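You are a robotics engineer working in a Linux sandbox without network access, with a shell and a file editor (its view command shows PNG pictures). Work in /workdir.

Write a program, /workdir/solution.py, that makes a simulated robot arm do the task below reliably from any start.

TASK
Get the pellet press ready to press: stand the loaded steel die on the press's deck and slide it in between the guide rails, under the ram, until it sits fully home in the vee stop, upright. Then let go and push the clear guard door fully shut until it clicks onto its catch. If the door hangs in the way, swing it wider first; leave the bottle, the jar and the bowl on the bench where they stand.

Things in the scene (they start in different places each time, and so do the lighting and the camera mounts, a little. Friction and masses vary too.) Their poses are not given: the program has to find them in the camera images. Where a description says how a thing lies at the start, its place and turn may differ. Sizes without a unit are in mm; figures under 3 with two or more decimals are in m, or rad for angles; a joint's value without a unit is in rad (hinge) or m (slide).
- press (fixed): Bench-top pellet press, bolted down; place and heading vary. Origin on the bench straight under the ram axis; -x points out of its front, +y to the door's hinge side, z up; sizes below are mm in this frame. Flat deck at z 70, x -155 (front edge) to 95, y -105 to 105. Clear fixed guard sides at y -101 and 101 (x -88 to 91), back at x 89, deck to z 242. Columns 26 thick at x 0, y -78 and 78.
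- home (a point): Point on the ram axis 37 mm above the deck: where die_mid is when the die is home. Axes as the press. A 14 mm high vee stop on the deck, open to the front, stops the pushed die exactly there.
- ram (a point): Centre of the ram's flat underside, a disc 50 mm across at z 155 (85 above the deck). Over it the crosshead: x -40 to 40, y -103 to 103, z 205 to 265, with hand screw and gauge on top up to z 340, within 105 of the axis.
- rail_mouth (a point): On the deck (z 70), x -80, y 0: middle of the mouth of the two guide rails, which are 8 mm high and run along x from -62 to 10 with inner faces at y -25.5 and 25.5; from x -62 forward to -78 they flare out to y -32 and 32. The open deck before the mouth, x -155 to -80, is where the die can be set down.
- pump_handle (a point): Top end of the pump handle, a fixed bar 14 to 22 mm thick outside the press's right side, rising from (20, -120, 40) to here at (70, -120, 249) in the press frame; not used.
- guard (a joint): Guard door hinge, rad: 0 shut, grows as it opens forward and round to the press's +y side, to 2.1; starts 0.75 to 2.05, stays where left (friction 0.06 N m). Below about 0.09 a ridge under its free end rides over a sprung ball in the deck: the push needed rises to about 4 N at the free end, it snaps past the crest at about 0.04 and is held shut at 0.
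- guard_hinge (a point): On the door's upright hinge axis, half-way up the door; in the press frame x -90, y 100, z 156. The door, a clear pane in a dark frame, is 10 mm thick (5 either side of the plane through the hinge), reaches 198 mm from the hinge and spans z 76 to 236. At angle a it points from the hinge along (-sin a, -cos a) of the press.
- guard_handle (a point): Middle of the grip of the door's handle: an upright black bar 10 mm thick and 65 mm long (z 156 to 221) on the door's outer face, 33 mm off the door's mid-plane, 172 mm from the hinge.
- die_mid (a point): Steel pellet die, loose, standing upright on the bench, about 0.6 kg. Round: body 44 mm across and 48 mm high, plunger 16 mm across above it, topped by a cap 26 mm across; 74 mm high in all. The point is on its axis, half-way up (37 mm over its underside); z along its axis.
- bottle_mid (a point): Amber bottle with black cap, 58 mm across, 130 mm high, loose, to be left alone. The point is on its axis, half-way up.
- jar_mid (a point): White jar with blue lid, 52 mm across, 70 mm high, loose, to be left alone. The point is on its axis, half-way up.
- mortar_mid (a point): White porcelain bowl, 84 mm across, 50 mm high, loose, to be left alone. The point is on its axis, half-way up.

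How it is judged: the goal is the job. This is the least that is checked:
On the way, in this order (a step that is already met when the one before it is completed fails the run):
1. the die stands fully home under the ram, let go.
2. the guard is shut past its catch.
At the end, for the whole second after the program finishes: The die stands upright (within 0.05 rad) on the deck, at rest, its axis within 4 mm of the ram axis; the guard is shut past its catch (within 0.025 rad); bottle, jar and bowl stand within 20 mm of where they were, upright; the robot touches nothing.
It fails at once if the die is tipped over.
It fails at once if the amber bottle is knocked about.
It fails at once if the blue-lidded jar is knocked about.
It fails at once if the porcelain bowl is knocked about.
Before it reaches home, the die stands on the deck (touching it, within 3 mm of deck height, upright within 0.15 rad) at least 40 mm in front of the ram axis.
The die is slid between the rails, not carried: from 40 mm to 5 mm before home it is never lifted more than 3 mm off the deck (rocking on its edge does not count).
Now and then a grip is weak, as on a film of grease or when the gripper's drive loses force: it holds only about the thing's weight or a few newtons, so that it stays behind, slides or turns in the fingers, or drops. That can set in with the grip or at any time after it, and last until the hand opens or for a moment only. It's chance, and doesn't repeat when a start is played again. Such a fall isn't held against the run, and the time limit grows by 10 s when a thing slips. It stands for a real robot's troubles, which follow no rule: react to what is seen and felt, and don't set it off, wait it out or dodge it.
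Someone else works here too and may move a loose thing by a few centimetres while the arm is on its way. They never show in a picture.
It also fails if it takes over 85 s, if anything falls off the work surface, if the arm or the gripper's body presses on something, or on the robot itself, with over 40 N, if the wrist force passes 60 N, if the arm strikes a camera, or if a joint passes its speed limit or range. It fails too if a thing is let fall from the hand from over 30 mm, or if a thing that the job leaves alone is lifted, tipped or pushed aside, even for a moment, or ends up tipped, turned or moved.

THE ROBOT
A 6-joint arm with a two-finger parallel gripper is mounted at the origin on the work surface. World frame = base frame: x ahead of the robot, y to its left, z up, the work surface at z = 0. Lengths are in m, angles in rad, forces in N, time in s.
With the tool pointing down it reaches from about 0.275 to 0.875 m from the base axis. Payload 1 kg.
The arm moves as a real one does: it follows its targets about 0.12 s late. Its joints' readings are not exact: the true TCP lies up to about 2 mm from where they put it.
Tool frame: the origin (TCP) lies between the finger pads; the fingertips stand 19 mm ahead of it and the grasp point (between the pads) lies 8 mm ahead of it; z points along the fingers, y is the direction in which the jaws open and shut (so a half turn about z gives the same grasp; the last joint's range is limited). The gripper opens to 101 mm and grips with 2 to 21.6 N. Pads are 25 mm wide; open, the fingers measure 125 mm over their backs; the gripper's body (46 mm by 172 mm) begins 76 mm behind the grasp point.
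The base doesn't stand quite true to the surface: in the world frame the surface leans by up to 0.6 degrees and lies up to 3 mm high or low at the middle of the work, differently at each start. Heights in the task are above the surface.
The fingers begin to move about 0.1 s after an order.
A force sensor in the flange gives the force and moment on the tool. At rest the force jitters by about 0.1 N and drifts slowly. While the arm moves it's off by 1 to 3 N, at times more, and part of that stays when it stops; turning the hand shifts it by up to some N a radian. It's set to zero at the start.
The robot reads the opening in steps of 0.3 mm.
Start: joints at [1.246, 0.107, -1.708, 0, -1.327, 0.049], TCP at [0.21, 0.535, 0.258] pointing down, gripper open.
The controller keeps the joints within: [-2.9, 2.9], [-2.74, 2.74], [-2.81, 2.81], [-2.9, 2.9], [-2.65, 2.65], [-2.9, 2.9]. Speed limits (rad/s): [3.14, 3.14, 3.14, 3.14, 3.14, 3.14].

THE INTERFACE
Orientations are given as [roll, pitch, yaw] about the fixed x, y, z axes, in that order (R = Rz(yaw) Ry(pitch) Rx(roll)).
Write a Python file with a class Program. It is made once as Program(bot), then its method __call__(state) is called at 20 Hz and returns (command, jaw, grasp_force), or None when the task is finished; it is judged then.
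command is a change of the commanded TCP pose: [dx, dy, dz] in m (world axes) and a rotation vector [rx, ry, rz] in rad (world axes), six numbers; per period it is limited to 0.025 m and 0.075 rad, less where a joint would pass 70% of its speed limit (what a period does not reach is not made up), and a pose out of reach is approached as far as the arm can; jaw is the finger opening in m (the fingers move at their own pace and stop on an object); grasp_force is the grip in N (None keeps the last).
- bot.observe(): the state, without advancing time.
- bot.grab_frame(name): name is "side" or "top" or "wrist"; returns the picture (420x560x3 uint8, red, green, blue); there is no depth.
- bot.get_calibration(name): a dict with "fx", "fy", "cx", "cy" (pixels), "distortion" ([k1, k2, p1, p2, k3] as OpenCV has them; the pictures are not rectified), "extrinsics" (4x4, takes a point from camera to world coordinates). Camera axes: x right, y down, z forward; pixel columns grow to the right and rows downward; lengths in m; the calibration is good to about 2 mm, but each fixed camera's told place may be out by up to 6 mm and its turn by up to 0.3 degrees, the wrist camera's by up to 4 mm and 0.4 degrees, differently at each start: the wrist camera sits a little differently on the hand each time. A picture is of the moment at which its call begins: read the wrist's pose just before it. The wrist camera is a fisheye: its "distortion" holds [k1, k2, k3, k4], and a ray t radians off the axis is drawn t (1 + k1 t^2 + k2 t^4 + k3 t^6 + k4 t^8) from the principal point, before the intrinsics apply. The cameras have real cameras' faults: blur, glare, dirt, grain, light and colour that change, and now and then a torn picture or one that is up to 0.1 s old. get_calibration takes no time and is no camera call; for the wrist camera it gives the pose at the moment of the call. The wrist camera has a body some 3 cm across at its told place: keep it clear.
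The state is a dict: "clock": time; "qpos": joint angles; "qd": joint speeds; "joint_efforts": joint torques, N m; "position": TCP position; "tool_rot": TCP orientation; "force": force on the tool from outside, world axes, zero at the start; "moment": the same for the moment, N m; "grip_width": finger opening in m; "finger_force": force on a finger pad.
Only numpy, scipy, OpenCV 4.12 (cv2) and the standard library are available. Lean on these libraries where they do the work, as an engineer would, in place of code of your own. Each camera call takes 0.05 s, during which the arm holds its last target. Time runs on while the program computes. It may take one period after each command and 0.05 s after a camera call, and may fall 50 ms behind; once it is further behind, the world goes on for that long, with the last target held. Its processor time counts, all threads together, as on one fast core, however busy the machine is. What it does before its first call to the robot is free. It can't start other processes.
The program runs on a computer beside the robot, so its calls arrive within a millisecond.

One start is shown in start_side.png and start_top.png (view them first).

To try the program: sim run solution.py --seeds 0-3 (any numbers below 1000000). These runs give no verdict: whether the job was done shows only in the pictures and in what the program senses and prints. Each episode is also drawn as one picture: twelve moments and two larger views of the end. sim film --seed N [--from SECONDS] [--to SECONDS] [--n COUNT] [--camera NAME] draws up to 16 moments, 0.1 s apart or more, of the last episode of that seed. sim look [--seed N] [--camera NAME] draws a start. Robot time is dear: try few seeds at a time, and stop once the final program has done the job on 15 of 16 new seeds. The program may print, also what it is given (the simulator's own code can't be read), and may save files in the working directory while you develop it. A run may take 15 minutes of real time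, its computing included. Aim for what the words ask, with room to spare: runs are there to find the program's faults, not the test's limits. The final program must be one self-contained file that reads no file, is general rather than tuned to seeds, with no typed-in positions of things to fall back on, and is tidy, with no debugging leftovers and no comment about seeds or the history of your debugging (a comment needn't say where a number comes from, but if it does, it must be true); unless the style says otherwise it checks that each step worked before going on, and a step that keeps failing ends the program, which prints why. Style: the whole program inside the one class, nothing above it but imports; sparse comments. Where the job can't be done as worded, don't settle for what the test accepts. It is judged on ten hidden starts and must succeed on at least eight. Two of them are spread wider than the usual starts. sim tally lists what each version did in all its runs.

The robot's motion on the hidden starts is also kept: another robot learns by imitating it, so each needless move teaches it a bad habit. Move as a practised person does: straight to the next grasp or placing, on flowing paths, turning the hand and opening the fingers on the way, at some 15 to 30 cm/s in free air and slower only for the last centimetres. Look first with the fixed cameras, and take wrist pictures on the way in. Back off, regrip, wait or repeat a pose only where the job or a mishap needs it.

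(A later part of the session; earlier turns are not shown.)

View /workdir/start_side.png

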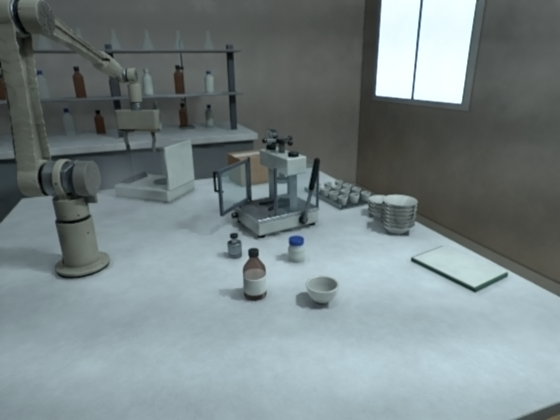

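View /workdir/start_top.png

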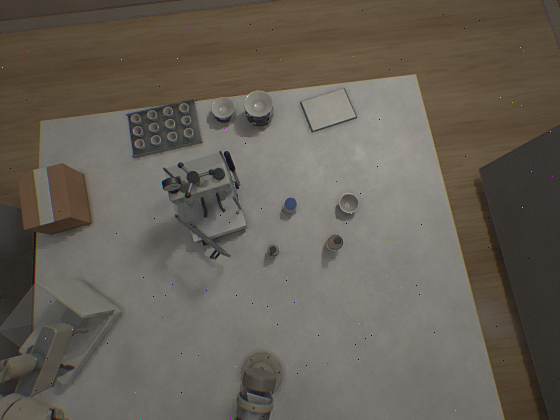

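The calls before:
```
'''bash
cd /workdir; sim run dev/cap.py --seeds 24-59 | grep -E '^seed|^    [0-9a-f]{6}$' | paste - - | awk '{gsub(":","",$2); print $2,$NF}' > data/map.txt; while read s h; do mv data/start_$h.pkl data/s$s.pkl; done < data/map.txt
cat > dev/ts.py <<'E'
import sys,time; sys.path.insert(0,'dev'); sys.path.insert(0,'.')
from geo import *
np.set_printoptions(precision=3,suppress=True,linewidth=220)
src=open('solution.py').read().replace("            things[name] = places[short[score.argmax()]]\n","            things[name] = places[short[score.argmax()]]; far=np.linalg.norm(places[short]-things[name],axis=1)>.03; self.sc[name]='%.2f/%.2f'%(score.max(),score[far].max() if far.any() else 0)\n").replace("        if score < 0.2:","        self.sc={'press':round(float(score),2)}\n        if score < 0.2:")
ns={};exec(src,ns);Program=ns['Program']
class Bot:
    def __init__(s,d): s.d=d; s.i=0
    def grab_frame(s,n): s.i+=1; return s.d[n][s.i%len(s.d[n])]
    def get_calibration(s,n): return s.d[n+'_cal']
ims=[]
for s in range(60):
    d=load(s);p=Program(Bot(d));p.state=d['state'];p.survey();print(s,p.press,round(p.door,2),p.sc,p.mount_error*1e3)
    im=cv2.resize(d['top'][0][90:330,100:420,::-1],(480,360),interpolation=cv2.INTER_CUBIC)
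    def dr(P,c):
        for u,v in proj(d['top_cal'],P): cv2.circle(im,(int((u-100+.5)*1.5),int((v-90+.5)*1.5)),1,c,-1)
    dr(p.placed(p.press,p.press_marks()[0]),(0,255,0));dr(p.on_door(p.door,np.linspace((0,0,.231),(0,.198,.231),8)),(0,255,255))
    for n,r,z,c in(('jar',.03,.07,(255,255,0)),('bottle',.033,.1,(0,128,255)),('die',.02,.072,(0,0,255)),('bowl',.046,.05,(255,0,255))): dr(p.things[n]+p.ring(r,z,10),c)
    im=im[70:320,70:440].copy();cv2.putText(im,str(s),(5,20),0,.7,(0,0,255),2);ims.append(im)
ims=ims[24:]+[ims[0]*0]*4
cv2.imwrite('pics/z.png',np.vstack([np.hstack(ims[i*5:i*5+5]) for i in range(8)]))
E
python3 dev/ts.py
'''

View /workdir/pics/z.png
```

```text
0 [0.694 0.061 0.    0.006] 1.82 {'press': 0.46, 'jar': '1.60/0.62', 'bottle': '1.21/0.57', 'bowl': '0.72/0.33', 'die': '1.40/0.50'} [-0.694 -1.853 -0.421]
1 [0.676 0.126 0.    0.426] 1.15 {'press': 0.62, 'jar': '1.60/0.70', 'bottle': '1.57/0.47', 'bowl': '0.64/0.30', 'die': '1.40/0.37'} [ 3.2   -1.178 -1.245]
2 [0.672 0.064 0.    0.031] 1.52 {'press': 0.7, 'jar': '1.60/0.60', 'bottle': '1.36/0.65', 'bowl': '0.74/0.30', 'die': '1.49/0.60'} [ 0.169 -2.035 -2.396]
3 [0.654 0.055 0.    0.274] 0.86 {'press': 0.63, 'jar': '1.60/0.71', 'bottle': '1.36/0.51', 'bowl': '0.70/0.29', 'die': '1.36/0.54'} [0.512 0.382 0.659]
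4 [0.698 0.079 0.    0.033] 1.55 {'press': 0.79, 'jar': '1.60/0.26', 'bottle': '1.55/0.62', 'bowl': '0.72/0.29', 'die': '1.44/0.26'} [ 0.356  2.06  -3.97 ]
5 [0.694 0.102 0.    0.099] 0.81 {'press': 0.67, 'jar': '1.60/0.53', 'bottle': '1.40/0.71', 'bowl': '0.64/0.32', 'die': '1.56/0.63'} [-0.283  3.655 -2.022]
6 [0.681 0.067 0.    0.16 ] 2.0 {'press': 0.78, 'jar': '1.60/0.36', 'bottle': '1.38/0.85', 'bowl': '0.67/0.30', 'die': '1.54/0.26'} [-0.739 -0.408  1.672]
7 [0.681 0.111 0.    0.115] 1.15 {'press': 0.66, 'jar': '1.60/0.50', 'bottle': '1.33/0.44', 'bowl': '0.63/0.31', 'die': '1.53/0.35'} [1.571 0.027 0.107]
8 [0.671 0.118 0.    0.358] 1.89 {'press': 0.78, 'jar': '1.60/0.44', 'bottle': '1.54/0.65', 'bowl': '0.75/0.29', 'die': '1.41/0.63'} [ 2.095 -0.663 -0.788]
9 [0.705 0.065 0.    0.351] 1.69 {'press': 0.73, 'jar': '1.60/0.59', 'bottle': '1.45/0.40', 'bowl': '0.86/0.27', 'die': '1.51/0.73'} [-0.997  0.487  0.169]
10 [0.704 0.055 0.    0.058] 1.41 {'press': 0.7, 'jar': '1.59/0.48', 'bottle': '1.35/0.47', 'bowl': '0.81/0.31', 'die': '1.55/0.44'} [ 3.126 -1.057 -3.585]
11 [0.65  0.081 0.    0.037] 0.95 {'press': 0.57, 'jar': '1.60/0.66', 'bottle': '1.42/0.72', 'bowl': '0.57/0.31', 'die': '1.26/0.49'} [-0.662 -1.975 -3.27 ]
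12 [0.664 0.121 0.    0.097] 1.22 {'press': 0.77, 'jar': '1.60/0.65', 'bottle': '1.49/0.64', 'bowl': '0.77/0.27', 'die': '1.35/0.78'} [0.963 1.267 2.043]
13 [0.701 0.11  0.    0.113] 0.86 {'press': 0.58, 'jar': '1.60/0.55', 'bottle': '1.35/0.63', 'bowl': '0.73/0.32', 'die': '1.34/0.65'} [-1.304  0.109  0.599]
14 [0.688 0.077 0.    0.4  ] 1.58 {'press': 0.64, 'jar': '1.60/0.59', 'bottle': '1.32/0.42', 'bowl': '0.86/0.32', 'die': '1.34/0.44'} [-0.341 -1.133 -0.862]
15 [0.684 0.109 0.    0.024] 1.48 {'press': 0.69, 'jar': '1.60/0.53', 'bottle': '1.34/0.49', 'bowl': '0.67/0.31', 'die': '1.14/0.51'} [4.167 0.348 1.854]
16 [0.679 0.072 0.    0.166] 1.58 {'press': 0.7, 'jar': '1.58/0.62', 'bottle': '1.41/0.64', 'bowl': '0.67/0.37', 'die': '1.50/0.47'} [ 1.306 -1.862  0.905]
17 [0.689 0.057 0.    0.156] 1.02 {'press': 0.73, 'jar': '1.60/0.59', 'bottle': '1.36/0.60', 'bowl': '0.71/0.32', 'die': '1.52/0.63'} [1.421 2.265 2.9  ]
18 [0.673 0.099 0.    0.03 ] 1.98 {'press': 0.75, 'jar': '1.60/0.66', 'bottle': '1.35/0.66', 'bowl': '0.75/0.30', 'die': '1.50/0.51'} [-0.005 -2.24   1.104]
19 [0.673 0.121 0.    0.036] 1.15 {'press': 0.7, 'jar': '1.60/0.67', 'bottle': '1.33/0.68', 'bowl': '0.82/0.28', 'die': '1.32/0.67'} [ 2.775 -0.404 -1.747]
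20 [0.665 0.075 0.    0.249] 1.29 {'press': 0.71, 'jar': '1.60/0.73', 'bottle': '1.48/0.68', 'bowl': '0.75/0.32', 'die': '1.47/0.78'} [0.413 0.231 1.02 ]
21 [0.7   0.096 0.    0.044] 1.58 {'press': 0.65, 'jar': '1.60/0.53', 'bottle': '1.35/0.46', 'bowl': '0.71/0.32', 'die': '1.31/0.33'} [0.583 1.605 0.183]
22 [0.669 0.055 0.    0.305] 1.34 {'press': 0.69, 'jar': '1.60/0.44', 'bottle': '1.07/0.54', 'bowl': '0.56/0.32', 'die': '1.48/0.35'} [ 0.045 -0.45  -2.807]
23 [0.687 0.089 0.    0.068] 1.61 {'press': 0.7, 'jar': '1.60/0.71', 'bottle': '1.44/0.38', 'bowl': '0.89/0.29', 'die': '1.13/0.43'} [ 0.181 -1.141  1.851]
24 [0.662 0.08  0.    0.235] 1.48 {'press': 0.73, 'jar': '1.51/0.39', 'bottle': '1.15/0.37', 'bowl': '0.88/0.35', 'die': '1.48/0.54'} [ 3.547  3.96  -0.985]
25 [0.653 0.041 0.    0.177] 0.74 {'press': 0.67, 'jar': '1.60/0.35', 'bottle': '1.43/0.42', 'bowl': '0.64/0.28', 'die': '1.38/0.44'} [ 3.057 -1.292 -1.478]
26 [0.671 0.06  0.    0.32 ] 1.81 {'press': 0.73, 'jar': '1.60/0.38', 'bottle': '1.53/0.55', 'bowl': '0.74/0.28', 'die': '1.50/0.42'} [ 1.475 -2.517 -0.365]
27 [0.69  0.063 0.    0.15 ] 1.97 {'press': 0.67, 'jar': '1.60/0.53', 'bottle': '1.45/0.29', 'bowl': '0.83/0.30', 'die': '1.28/0.40'} [-1.901  1.135 -2.748]
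28 [0.69  0.12  0.    0.026] 0.82 {'press': 0.68, 'jar': '1.60/0.73', 'bottle': '1.26/0.81', 'bowl': '0.79/0.37', 'die': '1.44/0.60'} [ 2.226  2.883 -1.992]
29 [0.651 0.08  0.    0.122] 0.91 {'press': 0.61, 'jar': '1.59/0.34', 'bottle': '1.42/0.61', 'bowl': '0.66/0.27', 'die': '1.37/0.50'} [ 0.02  -2.169 -0.134]
30 [0.656 0.075 0.    0.273] 1.76 {'press': 0.77, 'jar': '1.60/0.27', 'bottle': '1.37/0.43', 'bowl': '0.63/0.31', 'die': '1.41/0.52'} [ 0.469 -1.235 -3.387]
31 [0.705 0.047 0.    0.212] 1.63 {'press': 0.72, 'jar': '1.60/0.75', 'bottle': '1.34/0.53', 'bowl': '0.87/0.37', 'die': '1.34/0.52'} [-2.167  2.533  0.636]
32 [0.659 0.093 0.    0.126] 1.63 {'press': 0.5, 'jar': '1.60/0.53', 'bottle': '1.45/0.68', 'bowl': '0.69/0.30', 'die': '1.44/0.84'} [1.342 0.433 0.544]
33 [0.677 0.085 0.    0.087] 1.49 {'press': 0.72, 'jar': '1.60/0.76', 'bottle': '1.53/0.57', 'bowl': '0.89/0.30', 'die': '1.46/0.53'} [ 0.653  4.377 -0.468]
34 [0.648 0.108 0.    0.293] 1.37 {'press': 0.73, 'jar': '1.60/0.63', 'bottle': '1.41/0.59', 'bowl': '0.75/0.34', 'die': '1.53/0.51'} [ 2.029 -2.014 -1.769]
35 [0.671 0.08  0.    0.428] 0.87 {'press': 0.77, 'jar': '1.60/0.59', 'bottle': '1.58/0.67', 'bowl': '0.65/0.31', 'die': '1.45/0.51'} [-0.389 -1.186 -4.2  ]
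36 [0.659 0.07  0.    0.177] 1.64 {'press': 0.61, 'jar': '1.60/0.39', 'bottle': '1.30/0.53', 'bowl': '0.69/0.31', 'die': '1.38/0.70'} [-0.842  1.568 -2.679]
37 [0.69  0.094 0.    0.33 ] 1.17 {'press': 0.72, 'jar': '1.60/0.44', 'bottle': '1.54/0.76', 'bowl': '0.66/0.34', 'die': '1.45/0.60'} [ 1.579  0.216 -4.218]
38 [0.676 0.066 0.    0.291] 1.96 {'press': 0.7, 'jar': '1.60/0.29', 'bottle': '1.59/0.48', 'bowl': '0.60/0.32', 'die': '1.46/0.67'} [-0.002 -1.495 -0.034]
39 [0.675 0.085 0.    0.146] 1.49 {'press': 0.49, 'jar': '0.82/0.34', 'bottle': '1.33/0.30', 'bowl': '0.82/0.25', 'die': '1.31/0.39'} [-1.132  1.88  -0.512]
40 [0.68  0.089 0.    0.028] 1.65 {'press': 0.73, 'jar': '1.60/0.36', 'bottle': '1.54/0.58', 'bowl': '0.70/0.35', 'die': '1.45/0.65'} [ 3.317  0.736 -4.437]
41 [0.694 0.109 0.    0.385] 1.87 {'press': 0.53, 'jar': '1.57/0.34', 'bottle': '1.18/0.81', 'bowl': '0.80/0.30', 'die': '1.08/0.59'} [0.665 1.707 2.058]
42 [0.693 0.076 0.    0.311] 0.86 {'press': 0.67, 'jar': '1.60/0.54', 'bottle': '1.28/0.76', 'bowl': '0.78/0.34', 'die': '1.16/0.41'} [ 2.169  0.109 -1.058]
43 [0.683 0.047 0.    0.381] 1.51 {'press': 0.78, 'jar': '1.60/0.66', 'bottle': '1.47/0.59', 'bowl': '0.72/0.28', 'die': '1.58/0.49'} [0.791 3.118 0.355]
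44 [0.658 0.061 0.    0.451] 0.96 {'press': 0.58, 'jar': '1.60/0.51', 'bottle': '1.43/0.50', 'bowl': '0.76/0.31', 'die': '1.39/0.55'} [ 3.192 -0.435  1.89 ]
45 [0.688 0.081 0.    0.368] 1.41 {'press': 0.74, 'jar': '1.60/0.76', 'bottle': '1.41/0.83', 'bowl': '0.81/0.27', 'die': '1.38/0.40'} [ 0.755 -0.934 -2.509]
46 [0.697 0.046 0.    0.293] 1.98 {'press': 0.69, 'jar': '1.60/0.71', 'bottle': '1.26/0.63', 'bowl': '0.75/0.27', 'die': '1.48/0.25'} [0.768 3.081 0.104]
47 [0.696 0.107 0.    0.046] 2.0 {'press': 0.53, 'jar': '1.60/0.75', 'bottle': '1.32/0.58', 'bowl': '0.89/0.32', 'die': '1.45/0.39'} [ 1.14   2.617 -3.532]
48 [0.674 0.081 0.    0.316] 1.59 {'press': 0.58, 'jar': '1.60/0.57', 'bottle': '1.31/0.78', 'bowl': '0.66/0.30', 'die': '1.49/0.59'} [ 3.092  4.256 -1.873]
49 [0.671 0.085 0.    0.269] 1.59 {'press': 0.71, 'jar': '1.60/0.56', 'bottle': '1.37/0.56', 'bowl': '0.64/0.36', 'die': '1.48/0.37'} [-0.925  1.997  0.183]
50 [0.687 0.102 0.    0.441] 1.06 {'press': 0.75, 'jar': '1.60/0.72', 'bottle': '1.40/0.75', 'bowl': '0.75/0.24', 'die': '1.52/0.77'} [-0.972  0.756 -0.688]
51 [0.699 0.07  0.    0.096] 1.77 {'press': 0.66, 'jar': '1.60/0.63', 'bottle': '1.49/0.73', 'bowl': '0.78/0.30', 'die': '1.52/0.66'} [ 1.849  2.369 -4.134]
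52 [0.684 0.082 0.    0.012] 1.47 {'press': 0.72, 'jar': '1.60/0.71', 'bottle': '1.45/0.56', 'bowl': '0.69/0.30', 'die': '1.43/0.72'} [ 1.001 -1.105 -4.079]
53 [0.65  0.095 0.    0.432] 0.9 {'press': 0.72, 'jar': '1.60/0.52', 'bottle': '1.32/0.64', 'bowl': '0.77/0.31', 'die': '1.44/0.51'} [ 1.23   2.105 -1.814]
54 [0.67  0.08  0.    0.256] 0.86 {'press': 0.71, 'jar': '1.60/0.70', 'bottle': '1.36/0.66', 'bowl': '0.70/0.33', 'die': '1.50/0.30'} [ 2.723  1.445 -3.732]
55 [0.688 0.11  0.    0.092] 1.39 {'press': 0.68, 'jar': '1.60/0.37', 'bottle': '1.19/0.56', 'bowl': '0.78/0.25', 'die': '1.50/0.42'} [1.538 2.131 1.73 ]
56 [0.695 0.038 0.    0.321] 1.45 {'press': 0.73, 'jar': '1.60/0.68', 'bottle': '1.38/0.43', 'bowl': '0.82/0.29', 'die': '1.40/0.48'} [-0.556  3.393 -1.287]
57 [0.689 0.079 0.    0.153] 1.26 {'press': 0.71, 'jar': '1.60/0.40', 'bottle': '1.46/0.54', 'bowl': '0.71/0.29', 'die': '1.55/0.65'} [0.849 1.793 1.908]
58 [0.67  0.107 0.    0.091] 1.83 {'press': 0.77, 'jar': '1.60/0.61', 'bottle': '1.50/0.38', 'bowl': '0.66/0.26', 'die': '1.52/0.30'} [ 1.907  2.435 -0.182]
59 [0.681 0.103 0.    0.182] 0.97 {'press': 0.59, 'jar': '1.60/0.79', 'bottle': '1.28/0.70', 'bowl': '0.76/0.36', 'die': '1.43/0.32'} [ 1.656  2.265 -0.614]
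```

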